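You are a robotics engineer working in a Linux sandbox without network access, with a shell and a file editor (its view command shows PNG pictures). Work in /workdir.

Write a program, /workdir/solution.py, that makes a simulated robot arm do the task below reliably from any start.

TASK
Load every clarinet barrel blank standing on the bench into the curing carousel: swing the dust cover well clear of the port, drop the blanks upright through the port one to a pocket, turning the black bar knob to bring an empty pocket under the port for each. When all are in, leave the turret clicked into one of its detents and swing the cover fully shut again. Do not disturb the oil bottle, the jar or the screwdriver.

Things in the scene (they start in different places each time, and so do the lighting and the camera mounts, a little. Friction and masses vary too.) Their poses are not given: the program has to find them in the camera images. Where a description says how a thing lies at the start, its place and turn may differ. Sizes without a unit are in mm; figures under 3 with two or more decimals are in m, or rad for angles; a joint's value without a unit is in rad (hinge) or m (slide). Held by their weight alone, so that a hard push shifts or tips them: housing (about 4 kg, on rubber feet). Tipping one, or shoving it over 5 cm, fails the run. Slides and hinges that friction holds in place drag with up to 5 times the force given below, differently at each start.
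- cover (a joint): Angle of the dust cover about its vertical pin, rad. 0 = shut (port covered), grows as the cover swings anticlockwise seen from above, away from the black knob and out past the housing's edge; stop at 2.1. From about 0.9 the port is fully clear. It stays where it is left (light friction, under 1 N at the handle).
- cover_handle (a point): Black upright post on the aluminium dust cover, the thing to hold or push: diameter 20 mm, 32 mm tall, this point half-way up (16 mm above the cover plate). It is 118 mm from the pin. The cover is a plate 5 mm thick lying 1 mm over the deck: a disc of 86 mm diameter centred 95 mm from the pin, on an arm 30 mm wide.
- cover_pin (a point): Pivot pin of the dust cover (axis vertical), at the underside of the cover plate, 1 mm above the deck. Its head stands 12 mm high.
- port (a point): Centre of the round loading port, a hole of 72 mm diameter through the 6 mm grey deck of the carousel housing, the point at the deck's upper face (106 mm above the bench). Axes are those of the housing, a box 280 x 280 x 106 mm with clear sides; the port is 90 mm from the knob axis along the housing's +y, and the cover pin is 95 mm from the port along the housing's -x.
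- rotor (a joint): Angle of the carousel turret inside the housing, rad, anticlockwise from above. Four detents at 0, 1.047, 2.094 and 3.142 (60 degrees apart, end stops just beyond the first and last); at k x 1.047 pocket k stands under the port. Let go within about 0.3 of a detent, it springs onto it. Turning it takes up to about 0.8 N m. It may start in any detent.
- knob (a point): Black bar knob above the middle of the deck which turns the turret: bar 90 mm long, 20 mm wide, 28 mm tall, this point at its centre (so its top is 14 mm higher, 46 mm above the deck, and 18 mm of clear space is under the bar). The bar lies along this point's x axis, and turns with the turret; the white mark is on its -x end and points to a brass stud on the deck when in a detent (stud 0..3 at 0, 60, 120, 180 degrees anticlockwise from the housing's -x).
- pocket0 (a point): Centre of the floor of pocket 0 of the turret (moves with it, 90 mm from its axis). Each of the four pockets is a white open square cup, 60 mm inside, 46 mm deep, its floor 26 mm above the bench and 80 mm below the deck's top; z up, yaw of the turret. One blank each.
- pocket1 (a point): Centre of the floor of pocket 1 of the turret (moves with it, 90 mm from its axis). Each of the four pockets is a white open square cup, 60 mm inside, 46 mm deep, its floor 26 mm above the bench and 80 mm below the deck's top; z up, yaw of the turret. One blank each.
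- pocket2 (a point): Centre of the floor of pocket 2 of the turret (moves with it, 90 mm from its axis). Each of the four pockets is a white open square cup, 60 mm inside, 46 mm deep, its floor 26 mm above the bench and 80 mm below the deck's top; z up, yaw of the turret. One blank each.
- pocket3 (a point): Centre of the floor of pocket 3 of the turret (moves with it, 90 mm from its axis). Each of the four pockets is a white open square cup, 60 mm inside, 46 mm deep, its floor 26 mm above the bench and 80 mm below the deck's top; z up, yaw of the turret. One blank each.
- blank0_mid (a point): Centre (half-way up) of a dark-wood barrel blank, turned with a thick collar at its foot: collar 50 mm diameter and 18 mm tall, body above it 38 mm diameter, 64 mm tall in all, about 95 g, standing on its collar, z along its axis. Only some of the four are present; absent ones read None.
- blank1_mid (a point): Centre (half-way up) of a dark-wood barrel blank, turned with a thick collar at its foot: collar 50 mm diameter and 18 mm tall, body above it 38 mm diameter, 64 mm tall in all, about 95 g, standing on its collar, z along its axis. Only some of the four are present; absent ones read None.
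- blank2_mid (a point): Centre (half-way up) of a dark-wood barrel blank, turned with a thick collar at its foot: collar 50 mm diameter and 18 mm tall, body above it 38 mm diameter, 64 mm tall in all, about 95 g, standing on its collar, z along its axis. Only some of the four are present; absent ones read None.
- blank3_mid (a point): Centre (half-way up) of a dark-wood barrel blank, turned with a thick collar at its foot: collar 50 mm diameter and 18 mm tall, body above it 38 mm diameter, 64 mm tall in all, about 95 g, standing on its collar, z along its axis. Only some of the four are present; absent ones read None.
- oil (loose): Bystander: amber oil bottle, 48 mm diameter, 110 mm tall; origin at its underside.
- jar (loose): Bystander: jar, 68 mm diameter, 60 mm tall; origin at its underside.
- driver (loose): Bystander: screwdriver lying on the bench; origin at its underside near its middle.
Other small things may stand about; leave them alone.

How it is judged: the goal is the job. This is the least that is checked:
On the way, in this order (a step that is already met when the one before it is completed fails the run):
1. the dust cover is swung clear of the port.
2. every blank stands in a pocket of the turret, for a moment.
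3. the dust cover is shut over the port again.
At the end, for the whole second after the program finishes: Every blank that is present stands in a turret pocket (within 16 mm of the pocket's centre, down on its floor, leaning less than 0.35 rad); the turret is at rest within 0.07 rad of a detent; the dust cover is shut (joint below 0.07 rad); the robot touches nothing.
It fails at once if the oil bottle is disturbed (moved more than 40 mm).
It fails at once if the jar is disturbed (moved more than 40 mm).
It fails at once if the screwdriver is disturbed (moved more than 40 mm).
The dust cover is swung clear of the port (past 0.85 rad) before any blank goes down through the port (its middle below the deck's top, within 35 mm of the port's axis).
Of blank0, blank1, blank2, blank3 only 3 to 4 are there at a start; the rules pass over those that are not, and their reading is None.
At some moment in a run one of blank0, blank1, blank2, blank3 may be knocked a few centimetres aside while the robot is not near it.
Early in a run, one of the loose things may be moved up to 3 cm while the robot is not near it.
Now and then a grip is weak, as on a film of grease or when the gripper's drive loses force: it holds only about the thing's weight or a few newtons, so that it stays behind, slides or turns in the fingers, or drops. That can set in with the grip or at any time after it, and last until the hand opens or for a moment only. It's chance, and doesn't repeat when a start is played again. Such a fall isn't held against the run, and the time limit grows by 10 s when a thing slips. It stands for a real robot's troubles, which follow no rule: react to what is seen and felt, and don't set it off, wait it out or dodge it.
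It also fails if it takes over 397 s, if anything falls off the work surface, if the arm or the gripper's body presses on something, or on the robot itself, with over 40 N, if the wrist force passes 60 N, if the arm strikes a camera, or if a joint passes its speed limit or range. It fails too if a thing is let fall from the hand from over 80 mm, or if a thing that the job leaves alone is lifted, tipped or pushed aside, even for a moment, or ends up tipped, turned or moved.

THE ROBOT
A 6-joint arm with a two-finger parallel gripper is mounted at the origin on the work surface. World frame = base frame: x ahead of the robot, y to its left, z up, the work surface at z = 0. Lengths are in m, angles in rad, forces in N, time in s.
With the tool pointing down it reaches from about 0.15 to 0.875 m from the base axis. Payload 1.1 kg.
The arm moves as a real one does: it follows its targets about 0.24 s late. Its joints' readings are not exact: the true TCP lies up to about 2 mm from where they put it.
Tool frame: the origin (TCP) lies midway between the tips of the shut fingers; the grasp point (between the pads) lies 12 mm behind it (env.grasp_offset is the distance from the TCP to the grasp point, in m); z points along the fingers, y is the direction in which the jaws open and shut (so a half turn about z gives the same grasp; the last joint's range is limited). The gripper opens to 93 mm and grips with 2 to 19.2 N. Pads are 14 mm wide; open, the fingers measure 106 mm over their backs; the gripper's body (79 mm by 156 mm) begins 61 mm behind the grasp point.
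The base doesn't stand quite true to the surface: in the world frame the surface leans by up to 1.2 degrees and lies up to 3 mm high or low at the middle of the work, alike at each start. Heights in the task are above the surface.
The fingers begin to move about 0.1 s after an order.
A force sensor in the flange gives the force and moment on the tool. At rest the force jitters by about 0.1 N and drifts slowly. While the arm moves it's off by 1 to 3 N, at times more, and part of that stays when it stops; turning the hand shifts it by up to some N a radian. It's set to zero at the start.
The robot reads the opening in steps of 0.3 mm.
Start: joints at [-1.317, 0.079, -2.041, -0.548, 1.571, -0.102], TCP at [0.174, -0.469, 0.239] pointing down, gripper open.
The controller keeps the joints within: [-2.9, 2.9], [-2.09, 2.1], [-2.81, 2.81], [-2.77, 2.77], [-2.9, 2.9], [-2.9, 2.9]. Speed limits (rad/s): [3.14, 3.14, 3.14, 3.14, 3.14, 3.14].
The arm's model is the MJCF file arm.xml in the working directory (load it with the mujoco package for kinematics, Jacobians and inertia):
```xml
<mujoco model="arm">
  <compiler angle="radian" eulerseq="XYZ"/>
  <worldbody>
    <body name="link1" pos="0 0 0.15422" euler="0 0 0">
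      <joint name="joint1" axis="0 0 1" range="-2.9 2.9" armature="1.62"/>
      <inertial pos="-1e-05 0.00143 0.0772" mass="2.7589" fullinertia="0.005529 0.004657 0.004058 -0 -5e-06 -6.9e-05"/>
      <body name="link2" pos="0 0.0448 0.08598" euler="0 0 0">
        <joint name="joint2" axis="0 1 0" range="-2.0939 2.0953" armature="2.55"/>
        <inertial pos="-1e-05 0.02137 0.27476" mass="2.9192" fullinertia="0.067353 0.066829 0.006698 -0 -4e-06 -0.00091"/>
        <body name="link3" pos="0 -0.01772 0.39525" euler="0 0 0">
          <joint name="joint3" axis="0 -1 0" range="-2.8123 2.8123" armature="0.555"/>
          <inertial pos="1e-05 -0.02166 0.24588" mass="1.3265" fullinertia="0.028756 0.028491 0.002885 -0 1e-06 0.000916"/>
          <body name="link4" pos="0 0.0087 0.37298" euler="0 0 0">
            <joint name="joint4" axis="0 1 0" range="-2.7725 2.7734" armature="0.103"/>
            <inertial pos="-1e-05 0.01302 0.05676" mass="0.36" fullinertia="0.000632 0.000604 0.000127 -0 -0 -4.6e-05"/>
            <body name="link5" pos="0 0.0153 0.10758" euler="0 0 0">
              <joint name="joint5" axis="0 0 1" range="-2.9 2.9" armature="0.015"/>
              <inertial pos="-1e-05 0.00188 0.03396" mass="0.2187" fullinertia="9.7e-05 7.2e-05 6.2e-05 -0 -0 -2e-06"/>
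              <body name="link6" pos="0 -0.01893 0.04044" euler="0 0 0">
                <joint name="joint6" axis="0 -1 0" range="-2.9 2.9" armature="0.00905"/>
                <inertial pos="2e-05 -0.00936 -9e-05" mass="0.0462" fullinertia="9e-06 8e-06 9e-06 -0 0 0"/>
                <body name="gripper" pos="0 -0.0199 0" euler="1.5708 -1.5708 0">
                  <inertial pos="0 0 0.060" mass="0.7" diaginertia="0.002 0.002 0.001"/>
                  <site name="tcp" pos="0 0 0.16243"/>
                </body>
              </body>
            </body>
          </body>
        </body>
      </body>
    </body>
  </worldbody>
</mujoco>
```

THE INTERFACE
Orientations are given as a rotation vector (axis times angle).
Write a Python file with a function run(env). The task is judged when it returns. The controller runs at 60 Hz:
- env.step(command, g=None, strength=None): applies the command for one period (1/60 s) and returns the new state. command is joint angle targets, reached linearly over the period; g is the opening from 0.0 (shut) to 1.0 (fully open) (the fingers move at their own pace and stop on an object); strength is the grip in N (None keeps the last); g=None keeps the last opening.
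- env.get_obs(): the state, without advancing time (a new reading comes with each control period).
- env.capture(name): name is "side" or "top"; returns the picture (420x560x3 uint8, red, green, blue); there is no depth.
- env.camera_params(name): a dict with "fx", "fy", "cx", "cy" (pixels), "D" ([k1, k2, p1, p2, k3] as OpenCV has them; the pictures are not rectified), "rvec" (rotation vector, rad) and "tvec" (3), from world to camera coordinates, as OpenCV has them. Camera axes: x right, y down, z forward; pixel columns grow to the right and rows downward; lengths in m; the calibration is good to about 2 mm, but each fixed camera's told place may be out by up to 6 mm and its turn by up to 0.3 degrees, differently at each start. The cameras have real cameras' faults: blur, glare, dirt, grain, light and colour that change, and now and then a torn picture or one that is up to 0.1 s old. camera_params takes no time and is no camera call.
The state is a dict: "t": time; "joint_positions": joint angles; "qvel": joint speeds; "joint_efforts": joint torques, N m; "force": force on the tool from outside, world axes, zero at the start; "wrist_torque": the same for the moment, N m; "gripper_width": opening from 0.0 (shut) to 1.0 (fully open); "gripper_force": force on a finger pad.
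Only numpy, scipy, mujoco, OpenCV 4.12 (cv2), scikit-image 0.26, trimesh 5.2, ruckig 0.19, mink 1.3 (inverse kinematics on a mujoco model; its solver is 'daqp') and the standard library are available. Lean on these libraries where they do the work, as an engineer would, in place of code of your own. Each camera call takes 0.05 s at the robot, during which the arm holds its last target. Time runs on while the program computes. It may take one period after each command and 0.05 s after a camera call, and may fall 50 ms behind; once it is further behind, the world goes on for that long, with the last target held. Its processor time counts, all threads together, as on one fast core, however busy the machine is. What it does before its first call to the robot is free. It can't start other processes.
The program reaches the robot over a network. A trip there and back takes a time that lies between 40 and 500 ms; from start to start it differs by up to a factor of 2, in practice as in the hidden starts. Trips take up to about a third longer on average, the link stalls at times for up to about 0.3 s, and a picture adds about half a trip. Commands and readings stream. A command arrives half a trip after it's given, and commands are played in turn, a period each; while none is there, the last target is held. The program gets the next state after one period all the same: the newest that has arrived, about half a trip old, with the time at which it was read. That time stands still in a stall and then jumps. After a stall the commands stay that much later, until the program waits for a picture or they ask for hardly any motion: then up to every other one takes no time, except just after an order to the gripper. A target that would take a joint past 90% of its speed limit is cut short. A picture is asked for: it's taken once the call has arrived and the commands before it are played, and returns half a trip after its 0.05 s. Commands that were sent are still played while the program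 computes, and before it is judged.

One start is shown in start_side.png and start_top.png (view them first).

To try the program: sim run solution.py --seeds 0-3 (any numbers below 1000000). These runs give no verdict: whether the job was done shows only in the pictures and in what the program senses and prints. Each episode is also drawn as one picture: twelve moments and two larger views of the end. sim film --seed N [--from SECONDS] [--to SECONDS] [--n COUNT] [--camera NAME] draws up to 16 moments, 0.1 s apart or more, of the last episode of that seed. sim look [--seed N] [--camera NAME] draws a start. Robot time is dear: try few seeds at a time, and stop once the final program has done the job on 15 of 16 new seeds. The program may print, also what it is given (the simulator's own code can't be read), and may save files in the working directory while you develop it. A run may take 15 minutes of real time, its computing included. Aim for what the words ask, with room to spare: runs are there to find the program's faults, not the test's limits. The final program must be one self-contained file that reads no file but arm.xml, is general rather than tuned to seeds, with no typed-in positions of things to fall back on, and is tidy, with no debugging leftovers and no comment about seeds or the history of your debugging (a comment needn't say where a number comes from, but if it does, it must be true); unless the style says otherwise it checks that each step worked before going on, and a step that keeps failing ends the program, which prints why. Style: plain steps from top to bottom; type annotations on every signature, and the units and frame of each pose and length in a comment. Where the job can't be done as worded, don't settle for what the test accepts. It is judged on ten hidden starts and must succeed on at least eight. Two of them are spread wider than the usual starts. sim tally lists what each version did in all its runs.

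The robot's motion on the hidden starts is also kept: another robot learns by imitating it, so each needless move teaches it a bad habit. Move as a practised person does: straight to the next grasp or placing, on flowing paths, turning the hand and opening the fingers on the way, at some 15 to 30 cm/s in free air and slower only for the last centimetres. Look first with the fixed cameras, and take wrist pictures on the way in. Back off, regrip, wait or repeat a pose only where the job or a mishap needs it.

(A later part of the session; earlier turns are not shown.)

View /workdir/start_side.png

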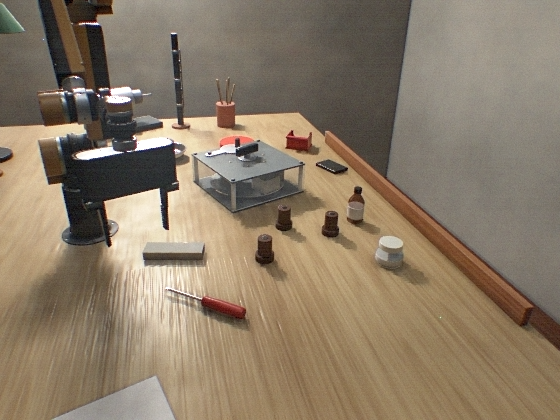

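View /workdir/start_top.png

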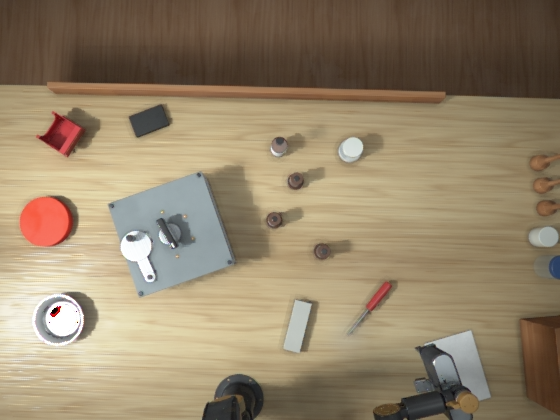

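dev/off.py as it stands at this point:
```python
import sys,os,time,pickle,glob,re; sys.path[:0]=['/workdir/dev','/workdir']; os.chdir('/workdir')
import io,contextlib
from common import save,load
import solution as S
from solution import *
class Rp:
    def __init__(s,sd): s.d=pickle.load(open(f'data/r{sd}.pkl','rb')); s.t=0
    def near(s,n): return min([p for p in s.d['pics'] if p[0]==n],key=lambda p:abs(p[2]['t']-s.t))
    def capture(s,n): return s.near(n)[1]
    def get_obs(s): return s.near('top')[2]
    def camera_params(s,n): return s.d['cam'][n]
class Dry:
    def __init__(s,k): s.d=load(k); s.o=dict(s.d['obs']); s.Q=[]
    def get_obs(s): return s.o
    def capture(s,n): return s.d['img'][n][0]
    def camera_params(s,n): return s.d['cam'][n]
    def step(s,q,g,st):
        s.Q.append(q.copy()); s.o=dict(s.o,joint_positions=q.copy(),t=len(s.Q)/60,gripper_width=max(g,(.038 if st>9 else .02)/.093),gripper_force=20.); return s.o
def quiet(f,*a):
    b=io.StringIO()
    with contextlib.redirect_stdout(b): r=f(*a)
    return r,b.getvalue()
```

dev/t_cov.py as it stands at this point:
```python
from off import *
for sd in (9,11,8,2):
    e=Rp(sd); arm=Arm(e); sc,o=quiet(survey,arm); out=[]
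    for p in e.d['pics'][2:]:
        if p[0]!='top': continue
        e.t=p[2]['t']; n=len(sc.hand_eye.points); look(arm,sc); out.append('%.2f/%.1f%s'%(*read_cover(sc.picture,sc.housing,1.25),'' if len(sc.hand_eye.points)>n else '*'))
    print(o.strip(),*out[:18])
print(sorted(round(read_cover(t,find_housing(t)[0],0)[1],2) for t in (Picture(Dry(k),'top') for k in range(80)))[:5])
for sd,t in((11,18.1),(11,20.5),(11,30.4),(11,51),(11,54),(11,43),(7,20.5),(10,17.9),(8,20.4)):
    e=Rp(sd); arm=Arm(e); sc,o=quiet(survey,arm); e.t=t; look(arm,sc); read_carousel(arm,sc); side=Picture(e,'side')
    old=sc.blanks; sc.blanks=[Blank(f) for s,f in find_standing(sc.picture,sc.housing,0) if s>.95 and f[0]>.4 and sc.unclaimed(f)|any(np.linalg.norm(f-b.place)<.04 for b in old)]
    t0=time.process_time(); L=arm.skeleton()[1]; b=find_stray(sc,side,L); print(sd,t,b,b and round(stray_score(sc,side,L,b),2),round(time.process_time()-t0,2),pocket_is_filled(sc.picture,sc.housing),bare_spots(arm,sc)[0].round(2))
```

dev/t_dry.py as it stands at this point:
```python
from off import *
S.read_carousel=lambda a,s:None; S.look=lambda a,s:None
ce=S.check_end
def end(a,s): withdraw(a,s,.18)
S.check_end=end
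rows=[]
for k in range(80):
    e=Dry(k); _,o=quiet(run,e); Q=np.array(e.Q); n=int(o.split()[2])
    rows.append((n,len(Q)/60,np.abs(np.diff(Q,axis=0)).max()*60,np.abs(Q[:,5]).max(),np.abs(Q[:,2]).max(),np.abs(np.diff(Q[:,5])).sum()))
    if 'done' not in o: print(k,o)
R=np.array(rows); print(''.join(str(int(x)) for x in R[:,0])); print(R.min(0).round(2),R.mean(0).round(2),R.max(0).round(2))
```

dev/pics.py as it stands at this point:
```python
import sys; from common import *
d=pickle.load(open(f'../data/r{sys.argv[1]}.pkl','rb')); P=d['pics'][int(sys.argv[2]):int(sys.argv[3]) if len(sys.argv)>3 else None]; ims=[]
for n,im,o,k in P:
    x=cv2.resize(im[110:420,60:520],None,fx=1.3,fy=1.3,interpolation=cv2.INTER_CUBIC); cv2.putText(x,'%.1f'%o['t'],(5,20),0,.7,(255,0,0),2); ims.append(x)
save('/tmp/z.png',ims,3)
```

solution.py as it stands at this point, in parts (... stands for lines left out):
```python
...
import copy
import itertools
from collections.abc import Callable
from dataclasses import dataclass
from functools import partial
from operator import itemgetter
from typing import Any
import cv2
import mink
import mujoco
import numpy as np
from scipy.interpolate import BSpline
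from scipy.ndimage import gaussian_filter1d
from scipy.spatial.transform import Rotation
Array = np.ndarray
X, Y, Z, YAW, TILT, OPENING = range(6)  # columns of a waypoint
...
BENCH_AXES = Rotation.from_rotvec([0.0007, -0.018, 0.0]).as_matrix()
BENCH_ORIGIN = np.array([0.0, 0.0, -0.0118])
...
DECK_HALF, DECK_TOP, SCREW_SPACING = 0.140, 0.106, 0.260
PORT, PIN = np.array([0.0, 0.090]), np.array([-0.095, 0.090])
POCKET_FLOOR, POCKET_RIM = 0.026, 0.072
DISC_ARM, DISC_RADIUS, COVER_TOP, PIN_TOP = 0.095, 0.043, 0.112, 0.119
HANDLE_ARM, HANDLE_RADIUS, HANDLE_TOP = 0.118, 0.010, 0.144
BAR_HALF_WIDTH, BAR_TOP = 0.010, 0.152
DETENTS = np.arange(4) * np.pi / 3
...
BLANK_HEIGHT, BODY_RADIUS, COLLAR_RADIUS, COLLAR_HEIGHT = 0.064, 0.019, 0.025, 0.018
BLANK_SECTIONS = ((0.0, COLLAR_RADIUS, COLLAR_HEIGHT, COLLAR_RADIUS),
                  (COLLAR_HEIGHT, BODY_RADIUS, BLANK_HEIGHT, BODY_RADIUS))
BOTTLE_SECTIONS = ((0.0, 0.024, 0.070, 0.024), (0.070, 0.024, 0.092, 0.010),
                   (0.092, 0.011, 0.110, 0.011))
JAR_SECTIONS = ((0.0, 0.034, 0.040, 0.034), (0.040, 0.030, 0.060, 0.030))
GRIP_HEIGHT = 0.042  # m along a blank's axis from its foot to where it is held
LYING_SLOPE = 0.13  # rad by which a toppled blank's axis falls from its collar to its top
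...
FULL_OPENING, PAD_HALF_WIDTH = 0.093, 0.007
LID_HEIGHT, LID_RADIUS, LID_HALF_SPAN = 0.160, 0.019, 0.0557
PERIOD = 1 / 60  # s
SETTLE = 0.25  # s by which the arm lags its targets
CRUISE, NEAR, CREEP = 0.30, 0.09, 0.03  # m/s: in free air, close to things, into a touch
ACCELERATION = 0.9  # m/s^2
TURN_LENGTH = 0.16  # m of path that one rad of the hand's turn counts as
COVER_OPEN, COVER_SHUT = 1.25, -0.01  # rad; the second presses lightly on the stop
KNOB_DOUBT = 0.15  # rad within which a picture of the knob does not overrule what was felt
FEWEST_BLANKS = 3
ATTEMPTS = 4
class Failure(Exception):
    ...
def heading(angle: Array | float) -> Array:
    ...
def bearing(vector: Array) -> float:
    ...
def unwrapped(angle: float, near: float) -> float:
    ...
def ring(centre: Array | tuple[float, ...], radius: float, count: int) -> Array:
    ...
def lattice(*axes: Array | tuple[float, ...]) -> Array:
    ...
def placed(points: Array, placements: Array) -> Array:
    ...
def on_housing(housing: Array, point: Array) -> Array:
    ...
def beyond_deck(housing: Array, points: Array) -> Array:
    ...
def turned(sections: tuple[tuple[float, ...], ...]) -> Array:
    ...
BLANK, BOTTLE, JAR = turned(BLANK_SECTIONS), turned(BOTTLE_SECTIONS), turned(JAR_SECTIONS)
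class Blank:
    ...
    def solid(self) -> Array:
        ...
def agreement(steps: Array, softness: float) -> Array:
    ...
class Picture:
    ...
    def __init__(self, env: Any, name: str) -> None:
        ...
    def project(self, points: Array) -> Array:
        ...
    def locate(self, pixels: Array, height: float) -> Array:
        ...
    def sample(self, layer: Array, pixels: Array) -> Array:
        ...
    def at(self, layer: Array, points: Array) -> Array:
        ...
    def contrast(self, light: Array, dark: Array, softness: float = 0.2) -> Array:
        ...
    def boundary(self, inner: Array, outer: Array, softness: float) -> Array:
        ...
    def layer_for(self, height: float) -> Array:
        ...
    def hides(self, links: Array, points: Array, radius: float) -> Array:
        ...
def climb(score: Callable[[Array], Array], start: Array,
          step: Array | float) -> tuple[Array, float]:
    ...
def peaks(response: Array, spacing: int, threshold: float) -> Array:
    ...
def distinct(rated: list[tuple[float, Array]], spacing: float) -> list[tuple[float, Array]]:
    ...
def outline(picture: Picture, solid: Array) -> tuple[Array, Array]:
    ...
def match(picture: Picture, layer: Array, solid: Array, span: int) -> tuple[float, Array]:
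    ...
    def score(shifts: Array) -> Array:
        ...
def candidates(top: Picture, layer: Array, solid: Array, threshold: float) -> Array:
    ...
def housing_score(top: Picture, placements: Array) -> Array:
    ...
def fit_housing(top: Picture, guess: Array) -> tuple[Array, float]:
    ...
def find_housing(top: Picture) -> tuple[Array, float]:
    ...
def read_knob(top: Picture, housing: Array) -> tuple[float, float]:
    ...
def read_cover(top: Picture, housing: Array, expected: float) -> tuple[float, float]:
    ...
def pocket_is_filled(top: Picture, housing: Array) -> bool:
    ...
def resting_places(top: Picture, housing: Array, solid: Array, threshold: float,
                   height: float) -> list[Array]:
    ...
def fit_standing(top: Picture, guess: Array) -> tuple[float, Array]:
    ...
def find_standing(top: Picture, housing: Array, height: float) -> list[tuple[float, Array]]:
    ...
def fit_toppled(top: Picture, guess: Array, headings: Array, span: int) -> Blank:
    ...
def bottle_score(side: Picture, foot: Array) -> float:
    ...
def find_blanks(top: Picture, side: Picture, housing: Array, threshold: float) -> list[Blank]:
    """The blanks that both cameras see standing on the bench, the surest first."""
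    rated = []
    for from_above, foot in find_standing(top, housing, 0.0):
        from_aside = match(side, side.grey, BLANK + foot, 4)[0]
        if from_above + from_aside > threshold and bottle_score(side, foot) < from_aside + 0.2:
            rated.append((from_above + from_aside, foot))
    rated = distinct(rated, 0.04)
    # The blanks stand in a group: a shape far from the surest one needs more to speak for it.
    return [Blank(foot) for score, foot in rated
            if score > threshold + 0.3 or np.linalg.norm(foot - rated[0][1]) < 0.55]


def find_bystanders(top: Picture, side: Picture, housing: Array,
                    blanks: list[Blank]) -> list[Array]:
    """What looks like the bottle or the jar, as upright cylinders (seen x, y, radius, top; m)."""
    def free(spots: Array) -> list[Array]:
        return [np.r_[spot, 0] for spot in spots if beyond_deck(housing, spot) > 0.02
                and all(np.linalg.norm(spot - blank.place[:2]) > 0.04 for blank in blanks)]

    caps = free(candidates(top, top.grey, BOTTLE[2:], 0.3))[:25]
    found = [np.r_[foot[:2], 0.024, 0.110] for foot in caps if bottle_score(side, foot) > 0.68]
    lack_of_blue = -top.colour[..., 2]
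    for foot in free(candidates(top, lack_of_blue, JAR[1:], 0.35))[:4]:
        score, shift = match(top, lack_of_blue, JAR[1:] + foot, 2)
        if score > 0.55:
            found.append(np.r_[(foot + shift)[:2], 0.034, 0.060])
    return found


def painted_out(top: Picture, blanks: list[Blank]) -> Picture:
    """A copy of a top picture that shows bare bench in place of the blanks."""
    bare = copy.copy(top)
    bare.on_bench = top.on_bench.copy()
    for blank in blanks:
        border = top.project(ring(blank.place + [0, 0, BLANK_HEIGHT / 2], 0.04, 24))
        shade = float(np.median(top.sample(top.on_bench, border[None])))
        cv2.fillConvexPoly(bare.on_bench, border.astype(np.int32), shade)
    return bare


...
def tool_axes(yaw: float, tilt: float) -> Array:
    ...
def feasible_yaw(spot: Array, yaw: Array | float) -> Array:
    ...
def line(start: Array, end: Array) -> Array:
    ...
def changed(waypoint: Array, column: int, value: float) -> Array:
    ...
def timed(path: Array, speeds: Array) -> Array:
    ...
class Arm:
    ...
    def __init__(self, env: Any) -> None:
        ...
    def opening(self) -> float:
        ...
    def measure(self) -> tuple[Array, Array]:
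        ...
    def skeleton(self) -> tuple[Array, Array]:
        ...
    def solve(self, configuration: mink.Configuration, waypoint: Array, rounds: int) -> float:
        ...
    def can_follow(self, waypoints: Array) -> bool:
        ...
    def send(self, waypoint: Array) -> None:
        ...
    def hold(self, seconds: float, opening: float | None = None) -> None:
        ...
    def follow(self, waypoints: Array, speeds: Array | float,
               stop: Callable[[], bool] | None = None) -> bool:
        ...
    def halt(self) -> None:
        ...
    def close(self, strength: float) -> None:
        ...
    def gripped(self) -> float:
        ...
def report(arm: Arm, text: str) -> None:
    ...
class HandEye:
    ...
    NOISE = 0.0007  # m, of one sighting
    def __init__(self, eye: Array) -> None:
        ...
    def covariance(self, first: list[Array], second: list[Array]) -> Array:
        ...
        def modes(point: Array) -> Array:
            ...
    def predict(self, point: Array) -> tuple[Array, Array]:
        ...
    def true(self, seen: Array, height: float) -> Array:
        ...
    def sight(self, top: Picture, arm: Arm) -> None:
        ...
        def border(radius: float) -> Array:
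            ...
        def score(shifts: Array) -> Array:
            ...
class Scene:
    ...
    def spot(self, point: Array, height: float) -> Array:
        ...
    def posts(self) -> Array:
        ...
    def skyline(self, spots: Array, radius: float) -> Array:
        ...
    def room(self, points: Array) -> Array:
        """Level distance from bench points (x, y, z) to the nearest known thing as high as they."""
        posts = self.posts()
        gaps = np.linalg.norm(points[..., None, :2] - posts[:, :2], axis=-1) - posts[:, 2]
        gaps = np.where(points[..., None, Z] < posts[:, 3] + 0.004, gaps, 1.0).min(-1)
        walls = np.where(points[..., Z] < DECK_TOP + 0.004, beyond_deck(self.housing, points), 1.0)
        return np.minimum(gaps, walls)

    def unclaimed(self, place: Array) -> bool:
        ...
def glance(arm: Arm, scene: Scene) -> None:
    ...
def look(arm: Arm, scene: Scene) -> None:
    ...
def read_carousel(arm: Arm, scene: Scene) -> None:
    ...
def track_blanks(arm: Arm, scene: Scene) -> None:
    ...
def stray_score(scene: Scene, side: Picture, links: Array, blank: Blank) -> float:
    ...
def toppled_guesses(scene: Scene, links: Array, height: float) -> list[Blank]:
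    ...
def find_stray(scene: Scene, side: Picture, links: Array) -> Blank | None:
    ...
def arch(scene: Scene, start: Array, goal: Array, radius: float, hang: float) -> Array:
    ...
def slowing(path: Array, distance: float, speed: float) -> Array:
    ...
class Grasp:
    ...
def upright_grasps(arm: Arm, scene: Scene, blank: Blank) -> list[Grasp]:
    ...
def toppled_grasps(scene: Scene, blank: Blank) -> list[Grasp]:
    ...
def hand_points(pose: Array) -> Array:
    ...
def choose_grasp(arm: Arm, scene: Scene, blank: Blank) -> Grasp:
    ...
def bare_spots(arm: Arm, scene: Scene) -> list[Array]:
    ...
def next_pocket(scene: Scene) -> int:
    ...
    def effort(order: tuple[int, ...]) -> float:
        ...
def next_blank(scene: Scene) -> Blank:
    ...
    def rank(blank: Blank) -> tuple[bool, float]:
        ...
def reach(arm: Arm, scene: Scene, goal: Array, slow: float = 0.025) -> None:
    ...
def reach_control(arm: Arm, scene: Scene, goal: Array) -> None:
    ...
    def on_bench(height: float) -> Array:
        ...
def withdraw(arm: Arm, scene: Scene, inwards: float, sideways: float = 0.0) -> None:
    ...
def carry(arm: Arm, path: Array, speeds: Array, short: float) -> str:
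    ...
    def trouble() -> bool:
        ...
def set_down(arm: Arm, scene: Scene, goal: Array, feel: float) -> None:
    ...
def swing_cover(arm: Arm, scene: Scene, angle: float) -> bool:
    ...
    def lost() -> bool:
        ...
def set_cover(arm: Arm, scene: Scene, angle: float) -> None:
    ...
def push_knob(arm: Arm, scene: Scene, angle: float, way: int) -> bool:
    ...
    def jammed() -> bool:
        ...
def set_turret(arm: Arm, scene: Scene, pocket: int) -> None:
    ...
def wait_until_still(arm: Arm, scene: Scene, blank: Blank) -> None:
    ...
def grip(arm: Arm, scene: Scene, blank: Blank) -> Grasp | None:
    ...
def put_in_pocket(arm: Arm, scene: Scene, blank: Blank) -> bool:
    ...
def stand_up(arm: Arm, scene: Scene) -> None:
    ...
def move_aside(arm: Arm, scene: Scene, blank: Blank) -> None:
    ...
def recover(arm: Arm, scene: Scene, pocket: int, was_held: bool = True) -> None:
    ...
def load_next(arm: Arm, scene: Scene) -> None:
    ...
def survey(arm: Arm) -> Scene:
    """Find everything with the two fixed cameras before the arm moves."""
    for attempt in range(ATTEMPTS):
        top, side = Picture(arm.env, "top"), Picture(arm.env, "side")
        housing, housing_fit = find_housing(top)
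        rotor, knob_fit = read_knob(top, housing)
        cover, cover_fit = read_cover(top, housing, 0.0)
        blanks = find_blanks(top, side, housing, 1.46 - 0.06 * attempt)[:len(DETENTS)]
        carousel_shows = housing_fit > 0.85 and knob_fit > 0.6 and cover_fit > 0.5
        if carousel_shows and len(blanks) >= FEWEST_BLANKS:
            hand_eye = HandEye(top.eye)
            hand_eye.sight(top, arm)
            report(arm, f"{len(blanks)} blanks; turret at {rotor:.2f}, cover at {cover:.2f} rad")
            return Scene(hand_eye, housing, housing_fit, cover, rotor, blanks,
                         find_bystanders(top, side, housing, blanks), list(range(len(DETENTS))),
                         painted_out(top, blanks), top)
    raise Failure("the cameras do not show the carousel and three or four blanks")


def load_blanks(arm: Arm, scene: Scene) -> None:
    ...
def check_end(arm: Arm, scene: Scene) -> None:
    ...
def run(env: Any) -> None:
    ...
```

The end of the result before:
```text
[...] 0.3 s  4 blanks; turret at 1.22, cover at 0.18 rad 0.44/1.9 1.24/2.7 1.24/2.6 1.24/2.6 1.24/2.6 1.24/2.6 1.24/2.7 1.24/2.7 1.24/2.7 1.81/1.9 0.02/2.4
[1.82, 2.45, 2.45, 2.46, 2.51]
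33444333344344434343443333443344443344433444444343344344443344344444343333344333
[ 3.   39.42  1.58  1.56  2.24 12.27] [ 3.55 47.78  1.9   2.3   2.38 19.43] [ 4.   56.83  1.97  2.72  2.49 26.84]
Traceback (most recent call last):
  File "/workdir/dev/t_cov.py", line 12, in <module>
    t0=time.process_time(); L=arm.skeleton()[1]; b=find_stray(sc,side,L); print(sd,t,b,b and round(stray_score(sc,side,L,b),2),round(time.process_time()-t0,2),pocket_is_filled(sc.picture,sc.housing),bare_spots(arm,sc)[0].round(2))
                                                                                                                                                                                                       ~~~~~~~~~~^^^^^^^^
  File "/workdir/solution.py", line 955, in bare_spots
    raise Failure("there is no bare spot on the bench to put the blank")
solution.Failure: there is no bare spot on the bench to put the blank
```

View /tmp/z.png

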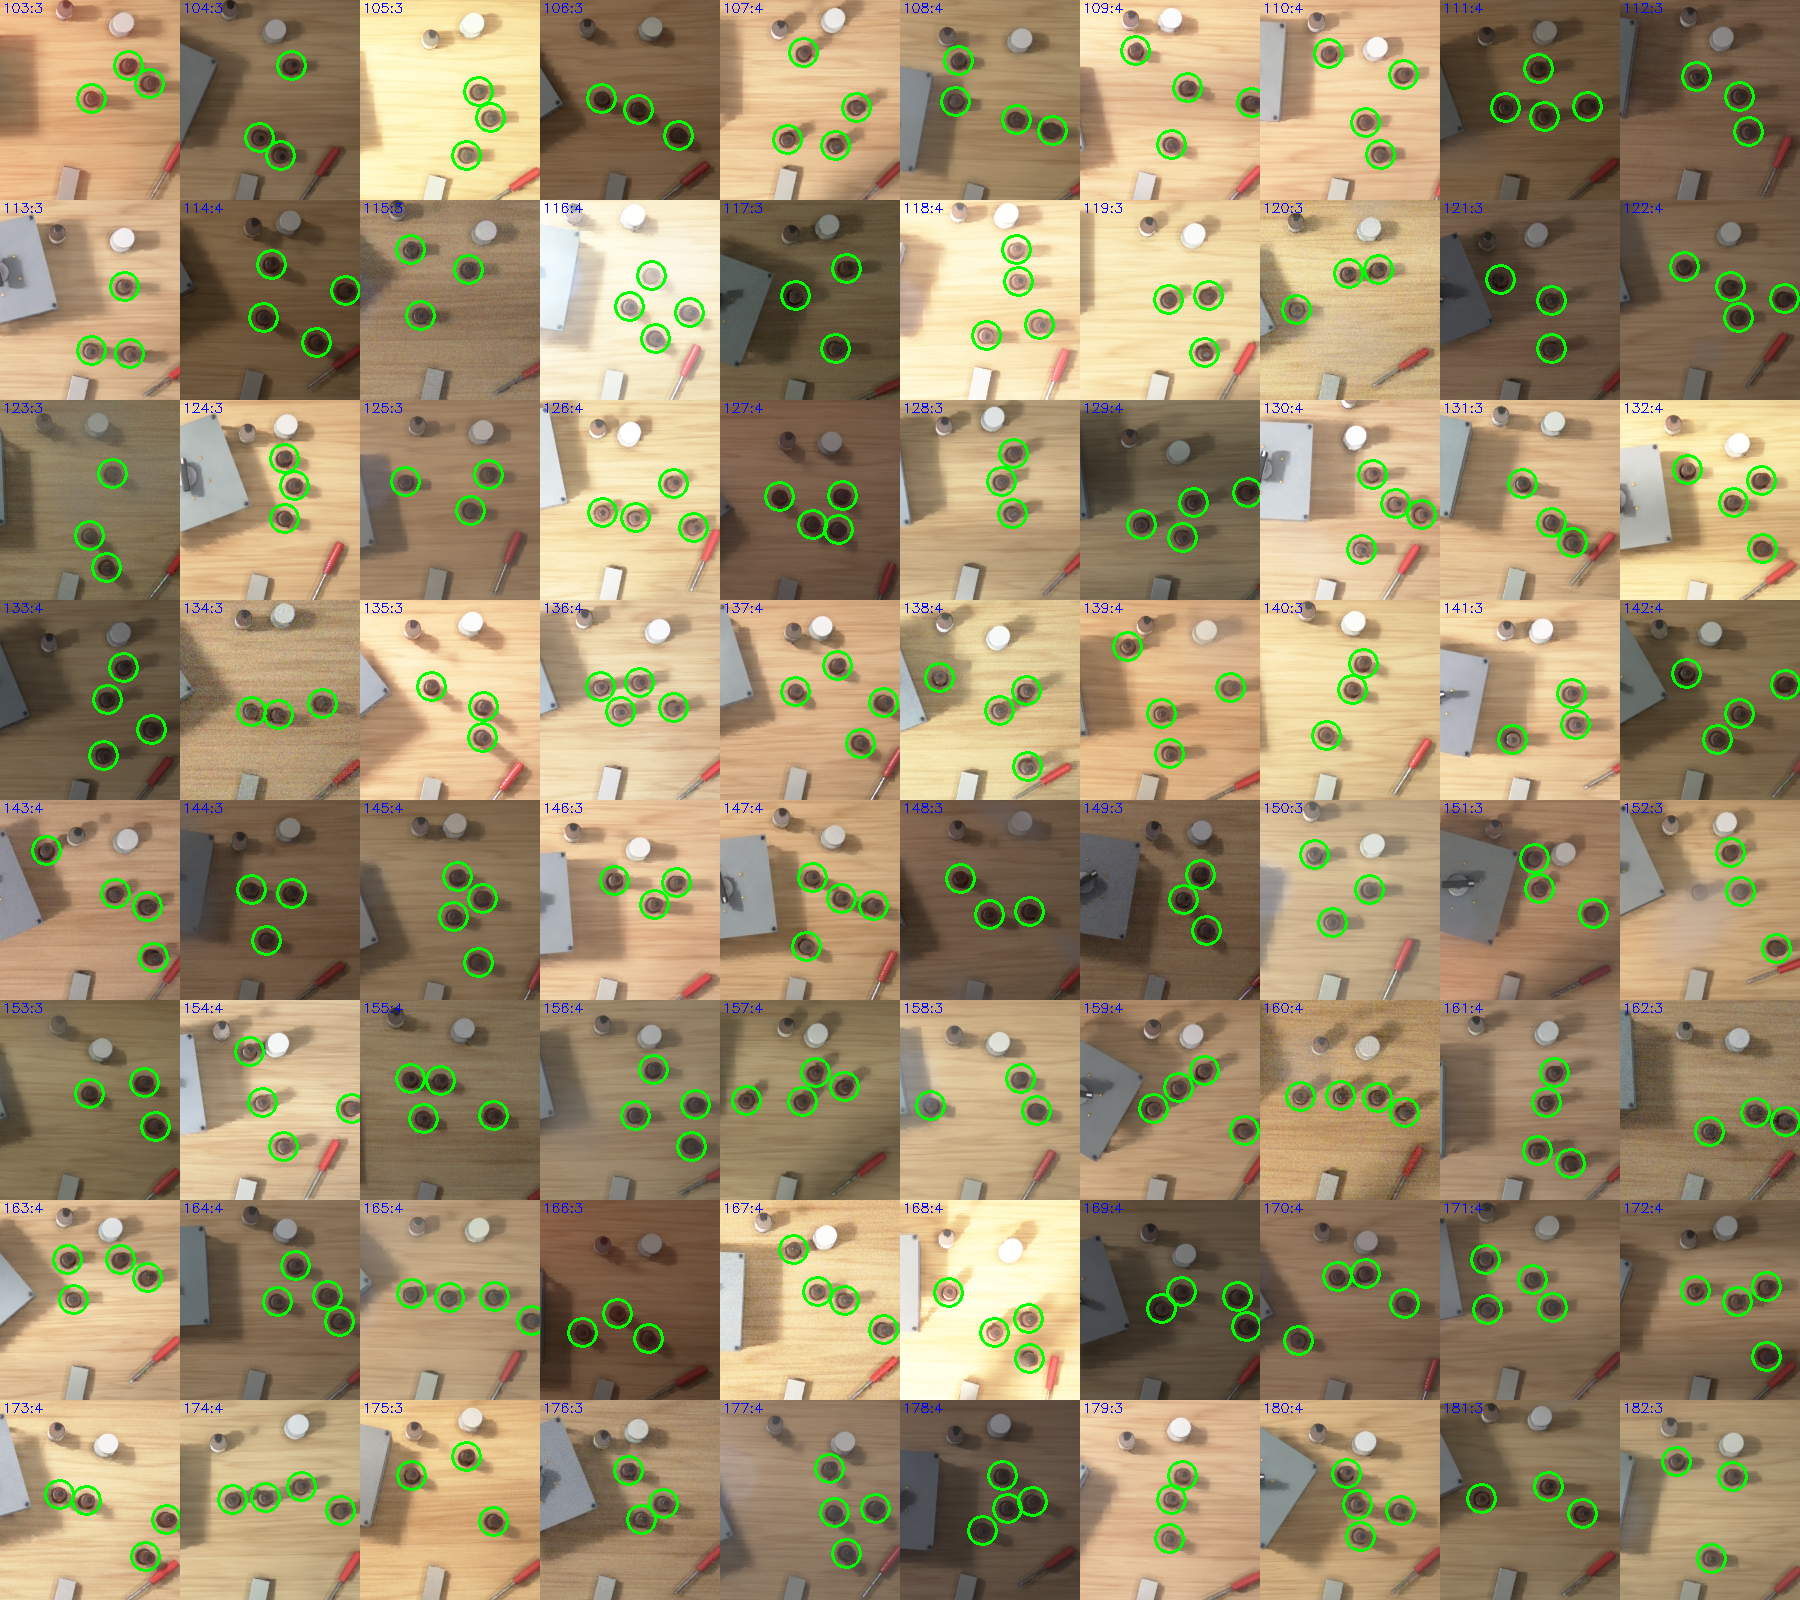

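```bash
cd /workdir/dev; python - <<'P'
from off import *
R=pickle.load(open('/tmp/rows.pkl','rb')); R=R[(R[:,3]-R[:,2]<.2)&(R[:,1]+R[:,2]<1.62)&(R[:,5]<0)]
print(R[np.argsort(-R[:,2])][:12].round(2))
Bt=[];Bf=[];Jt=[];Jf=[]
for k in [*range(80),*range(103,183)]:
    e=Dry(k); top,side=Picture(e,'top'),Picture(e,'side'); housing,_=find_housing(top); blanks=find_blanks(top,side,housing,1.46)
    free=lambda spots:[np.r_[s,0] for s in spots if beyond_deck(housing,s)>.02 and all(np.linalg.norm(s-b.place[:2])>.04 for b in blanks)]
    c=[(bottle_score(side,f),f) for f in free(candidates(top,top.grey,BOTTLE[2:],.3))[:25]]
    t=[s for s,f in c if f[0]>.62 and -.27<f[1]<.1]; best=max(c,key=lambda x:x[0])
    Bt.append(max(t,default=0)); Bf.append(max([s for s,f in c if np.linalg.norm(f-best[1])>.05],default=0))
    if Bt[-1]<best[0]: print('bottle',k,best,Bt[-1])
    lb=-top.colour[...,2]; c=[(match(top,lb,JAR[1:]+f,2)[0],f) for f in free(candidates(top,lb,JAR[1:],.35))[:4]]
    Jt.append(max([s for s,f in c if f[0]>.58 and -.42<f[1]<-.15],default=0)); Jf.append(max([s for s,f in c if not(f[0]>.58 and -.42<f[1]<-.15)],default=0))
for v in(Bt,Bf,Jt,Jf): print(np.percentile(v,[0,1,5,50,95,99,100]).round(2))
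print((np.array(Jf)>np.array(Jt)).sum())
P
```

```text
[[ 1.19e+02  5.90e-01  9.90e-01  2.40e-01  3.60e-01 -3.10e-01]
 [ 0.00e+00  7.10e-01  8.80e-01  2.20e-01  5.50e-01 -1.40e-01]
 [ 1.52e+02  6.20e-01  7.40e-01  2.60e-01  5.20e-01 -1.90e-01]
 [ 1.06e+02  6.00e-01  6.20e-01  2.20e-01  7.10e-01 -3.50e-01]
 [ 1.30e+01  6.30e-01  5.90e-01  2.10e-01  6.70e-01 -3.00e-01]
 [ 4.10e+01  6.00e-01  5.70e-01  6.00e-02  7.60e-01 -3.30e-01]
 [ 1.50e+01  6.70e-01  5.10e-01  1.10e-01  6.70e-01 -3.50e-01]
 [ 3.60e+01  7.50e-01  5.00e-01  1.00e-01  3.30e-01 -4.60e-01]
 [ 1.22e+02  7.40e-01  4.50e-01  1.70e-01  3.30e-01 -4.10e-01]
 [ 9.00e+00  7.60e-01  4.50e-01  1.20e-01  3.20e-01 -4.40e-01]
 [ 1.17e+02  7.30e-01  4.20e-01  0.00e+00  2.70e-01 -4.40e-01]
 [ 1.79e+02  8.40e-01  4.10e-01  3.00e-02  3.00e-01 -4.60e-01]]
bottle 126 (0.7116966843605042, array([ 0.40805398, -0.48901777,  0.        ])) 0.7076041460037231
[0.71 0.78 0.9  1.14 1.24 1.25 1.26]
[0.32 0.41 0.5  0.68 0.87 1.18 1.21]
[0.73 0.75 0.82 0.9  0.95 0.96 0.97]
[0.48 0.5  0.53 0.63 0.76 0.8  0.83]
0
```

```bash
cd /workdir && python - <<'P'
s=open('solution.py').read()
def rep(a,b):
    global s
    assert s.count(a)==1,(s.count(a),a); s=s.replace(a,b)
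rep("score > threshold + 0.3 or np.linalg.norm(foot - rated[0][1]) < 0.55","score > threshold + 0.4 or np.linalg.norm(foot - rated[0][1]) < 0.5")
rep("1.46 - 0.06 * attempt","1.32 - 0.03 * attempt")
i=s.index("    caps = free(candidates"); j=s.index("\n\ndef painted_out")
s=s[:i]+'''    def likeliest(rated: list[tuple[float, Array]], radius: float, height: float) -> list[Array]:
        rated = distinct(rated, 0.01)
        return [np.r_[foot[:2], radius, height] for score, foot in rated
                if score > max(0.55, rated[0][0] - 0.08)]

    caps = free(candidates(top, top.grey, BOTTLE[2:], 0.3))[:25]
    lack_of_blue = -top.colour[..., 2]
    lids = free(candidates(top, lack_of_blue, JAR[1:], 0.35))[:4]
    bottles = [(bottle_score(side, foot), foot) for foot in caps]
    jars = [(match(top, lack_of_blue, JAR[1:] + foot, 2)[0], foot) for foot in lids]
    return likeliest(bottles, 0.024, 0.110) + likeliest(jars, 0.034, 0.060)
'''+s[j:]
open('solution.py','w').write(s)
P
cd dev; cat > t_all.py <<'P'
from off import *
import sol_v2 as O
N=[];ims=[]
for k in [*range(80),*range(103,183)]:
    e=Dry(k); sc,_=quiet(survey,Arm(e)); so,_=quiet(O.survey,O.Arm(e)) if k!=116 else (sc,0)
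    if len(sc.blanks)!=len(so.blanks): print(k,len(so.blanks),len(sc.blanks))
    N.append(len(sc.bystanders))
    try: bare_spots(Arm(e),sc)
    except Failure: print('no spot',k)
    if k>=143:
        im=e.capture('top').copy()
        for b in sc.bystanders: cv2.circle(im,tuple(sc.picture.project(np.r_[b[:2],b[3]/2]).astype(int).tolist()),14,(0,0,255) if b[3]>.1 else (255,0,255),1)
        ims.append(im[110:230,220:400])
print(np.bincount(N)); save('/tmp/z.png',ims,10)
P
python t_all.py; python t_cov.py | tail -9; sed -i 's/range(80)/[*range(80),*range(103,183)]/' t_dry.py; python t_dry.py | tail -4
```

View /tmp/z.png

```text
no spot 11
no spot 38
no spot 63
no spot 65
103 4 3
no spot 109
120 4 3
no spot 145
152 3 4
[  0   0 140  18   1   1]
11 18.1 None None 0.49 False [ 0.36 -0.12 -0.81]
11 20.5 Blank(place=array([0.35939787, 0.01081578, 0.        ]), toppled=3.221592653589793) 1.05 0.59 False [ 0.36 -0.12 -0.81]
11 30.4 Blank(place=array([ 0.31204103, -0.09690181,  0.        ]), toppled=2.283460952792061) 1.16 0.58 False [ 0.4  -0.1  -0.74]
11 51 Blank(place=array([ 0.28266399, -0.37429219,  0.        ]), toppled=None) 1.36 0.06 False [ 0.4  -0.1  -0.74]
11 54 Blank(place=array([ 0.2822918 , -0.37465724,  0.        ]), toppled=None) 1.34 0.06 False [ 0.4  -0.1  -0.74]
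11 43 Blank(place=array([ 0.28266288, -0.37447879,  0.        ]), toppled=None) 1.34 0.06 False [ 0.4  -0.1  -0.74]
7 20.5 Blank(place=array([0.52879595, 0.14515931, 0.106     ]), toppled=1.9853292519943295) 1.35 0.54 False [0.42 0.33 0.67]
10 17.9 Blank(place=array([ 0.55640539, -0.04868918,  0.106     ]), toppled=None) 1.3 0.6 False [0.37 0.34 0.74]
8 20.4 Blank(place=array([0.52189727, 0.26383303, 0.106     ]), toppled=7.43944870877505) 0.96 0.6 True [ 0.33 -0.34 -0.8 ]
3344433334434443434344333344334444334443344444434334434444334434444434333334433333334444433434343334333443443443344443344343433334344443444344434444444433443433
[ 3.   38.42  1.58  1.56  2.24 12.38] [ 3.56 47.81  1.91  2.35  2.38 19.45] [ 4.   57.25  1.97  2.72  2.49 27.82]
```

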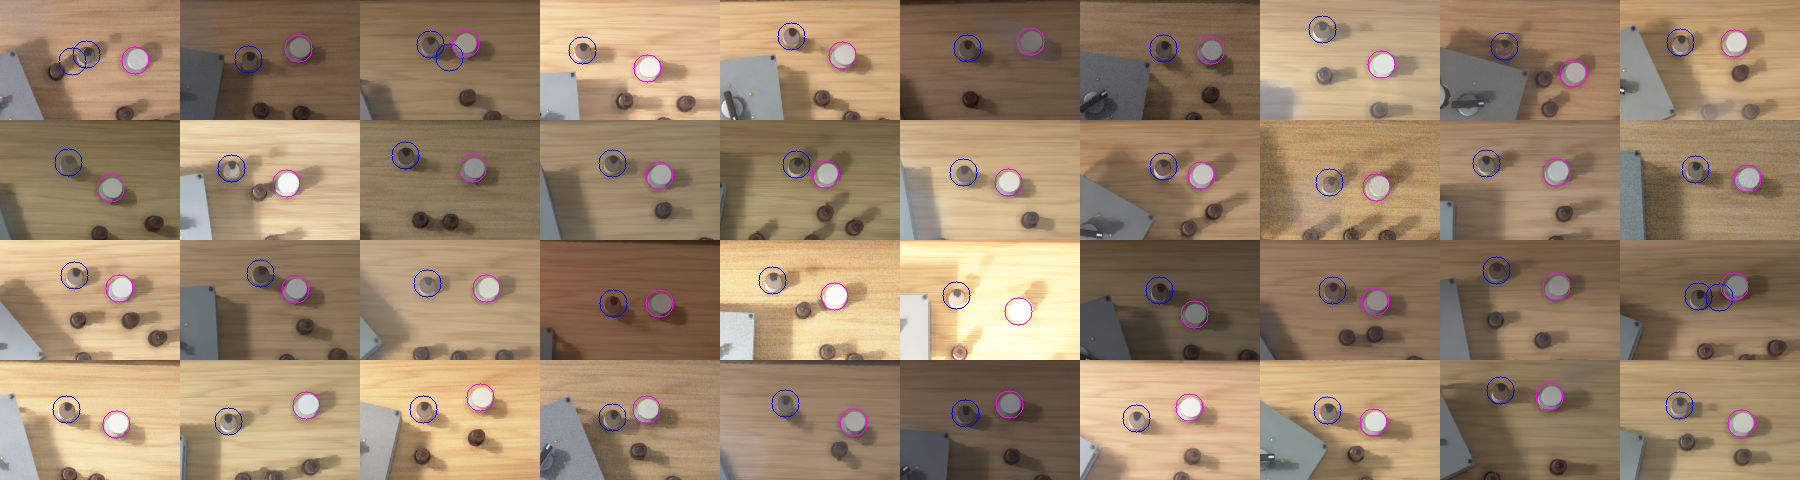

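```bash
cd /workdir && sed -i 's/points\[..., None, Z\] < posts\[:, 3\] + 0.004/points[..., None, Z] < posts[:, 3] + 0.008/' solution.py && cd dev && cat t_dry.py && python t_dry.py | tail -3 && python - <<'P'
from off import *
out=[]
for k in [*range(80),*range(103,183)]:
    e=Dry(k); arm=Arm(e); sc,_=quiet(survey,arm); arm.target[YAW]=sc.housing[2]+np.pi+1
    while sc.blanks:
        b=next_blank(sc); sc.blanks.remove(b); g=choose_grasp(arm,sc,b); out.append((round(float(sc.room(hand_points(g.pose)).min()),3),k))
print(sorted(out)[:14])
P
```

```text
from off import *
S.read_carousel=lambda a,s:None; S.look=lambda a,s:None
ce=S.check_end
def end(a,s): withdraw(a,s,.18)
S.check_end=end
rows=[]
for k in [*range(80),*range(103,183)]:
    e=Dry(k); _,o=quiet(run,e); Q=np.array(e.Q); n=int(o.split()[2])
    rows.append((n,len(Q)/60,np.abs(np.diff(Q,axis=0)).max()*60,np.abs(Q[:,5]).max(),np.abs(Q[:,2]).max(),np.abs(np.diff(Q[:,5])).sum()))
    if 'done' not in o: print(k,o)
R=np.array(rows); print(''.join(str(int(x)) for x in R[:,0])); print(R.min(0).round(2),R.mean(0).round(2),R.max(0).round(2))
3344433334434443434344333344334444334443344444434334434444334434444434333334433333334444433434343334333443443443344443344343433334344443444344434444444433443433
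[ 3.   38.4   1.58  1.56  2.24 12.4 ] [ 3.56 47.83  1.91  2.35  2.38 19.76] [ 4.   57.25  1.97  2.72  2.49 27.82]
[(-0.023, 143), (-0.022, 46), (-0.021, 44), (-0.011, 126), (0.003, 137), (0.005, 108), (0.009, 31), (0.01, 20), (0.011, 72), (0.012, 22), (0.012, 78), (0.013, 51), (0.013, 154), (0.014, 109)]
```

```bash
cd /workdir && python - <<'P'
s=open('solution.py').read()
def rep(a,b):
    global s
    assert s.count(a)==1,(s.count(a),a); s=s.replace(a,b)
rep('''        rated = distinct(rated, 0.01)
        return [np.r_[foot[:2], radius, height] for score, foot in rated
                if score > max(0.55, rated[0][0] - 0.08)]
''','''        needed = max([0.55] + [score - 0.08 for score, _ in rated])
        return [np.r_[foot[:2], radius, height] for score, foot in rated if score > needed][:1]
''')
rep('''"""What looks like the bottle or the jar, as upright cylinders (seen x, y, radius, top; m)."""''','''"""The bottle and the jar, if they show, as upright cylinders (seen x, y, radius, top; m)."""''')
open('solution.py','w').write(s)
P
cd dev; python - <<'P'
from off import *
out=[];ims=[]
for k in [*range(80),*range(103,183)]:
    e=Dry(k); arm=Arm(e); sc,_=quiet(survey,arm); arm.target[YAW]=sc.housing[2]+np.pi+1
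    for b in sc.bystanders:
        u=sc.picture.project(np.r_[b[:2],b[3]*.8]).astype(int); z=e.capture('top')[u[1]-18:u[1]+18,u[0]-18:u[0]+18]; ims.append(cv2.resize(z,(64,64)))
    while sc.blanks:
        b=next_blank(sc); sc.blanks.remove(b); g=choose_grasp(arm,sc,b); out.append((round(float(sc.room(hand_points(g.pose)).min()),3),k))
print(sorted(out)[:10],len(ims)); save('/tmp/z.png',ims,26)
P
```

View /tmp/z.png

```text
[(0.005, 108), (0.009, 31), (0.01, 20), (0.011, 72), (0.012, 22), (0.012, 78), (0.013, 46), (0.013, 51), (0.013, 154), (0.014, 109)] 320
```

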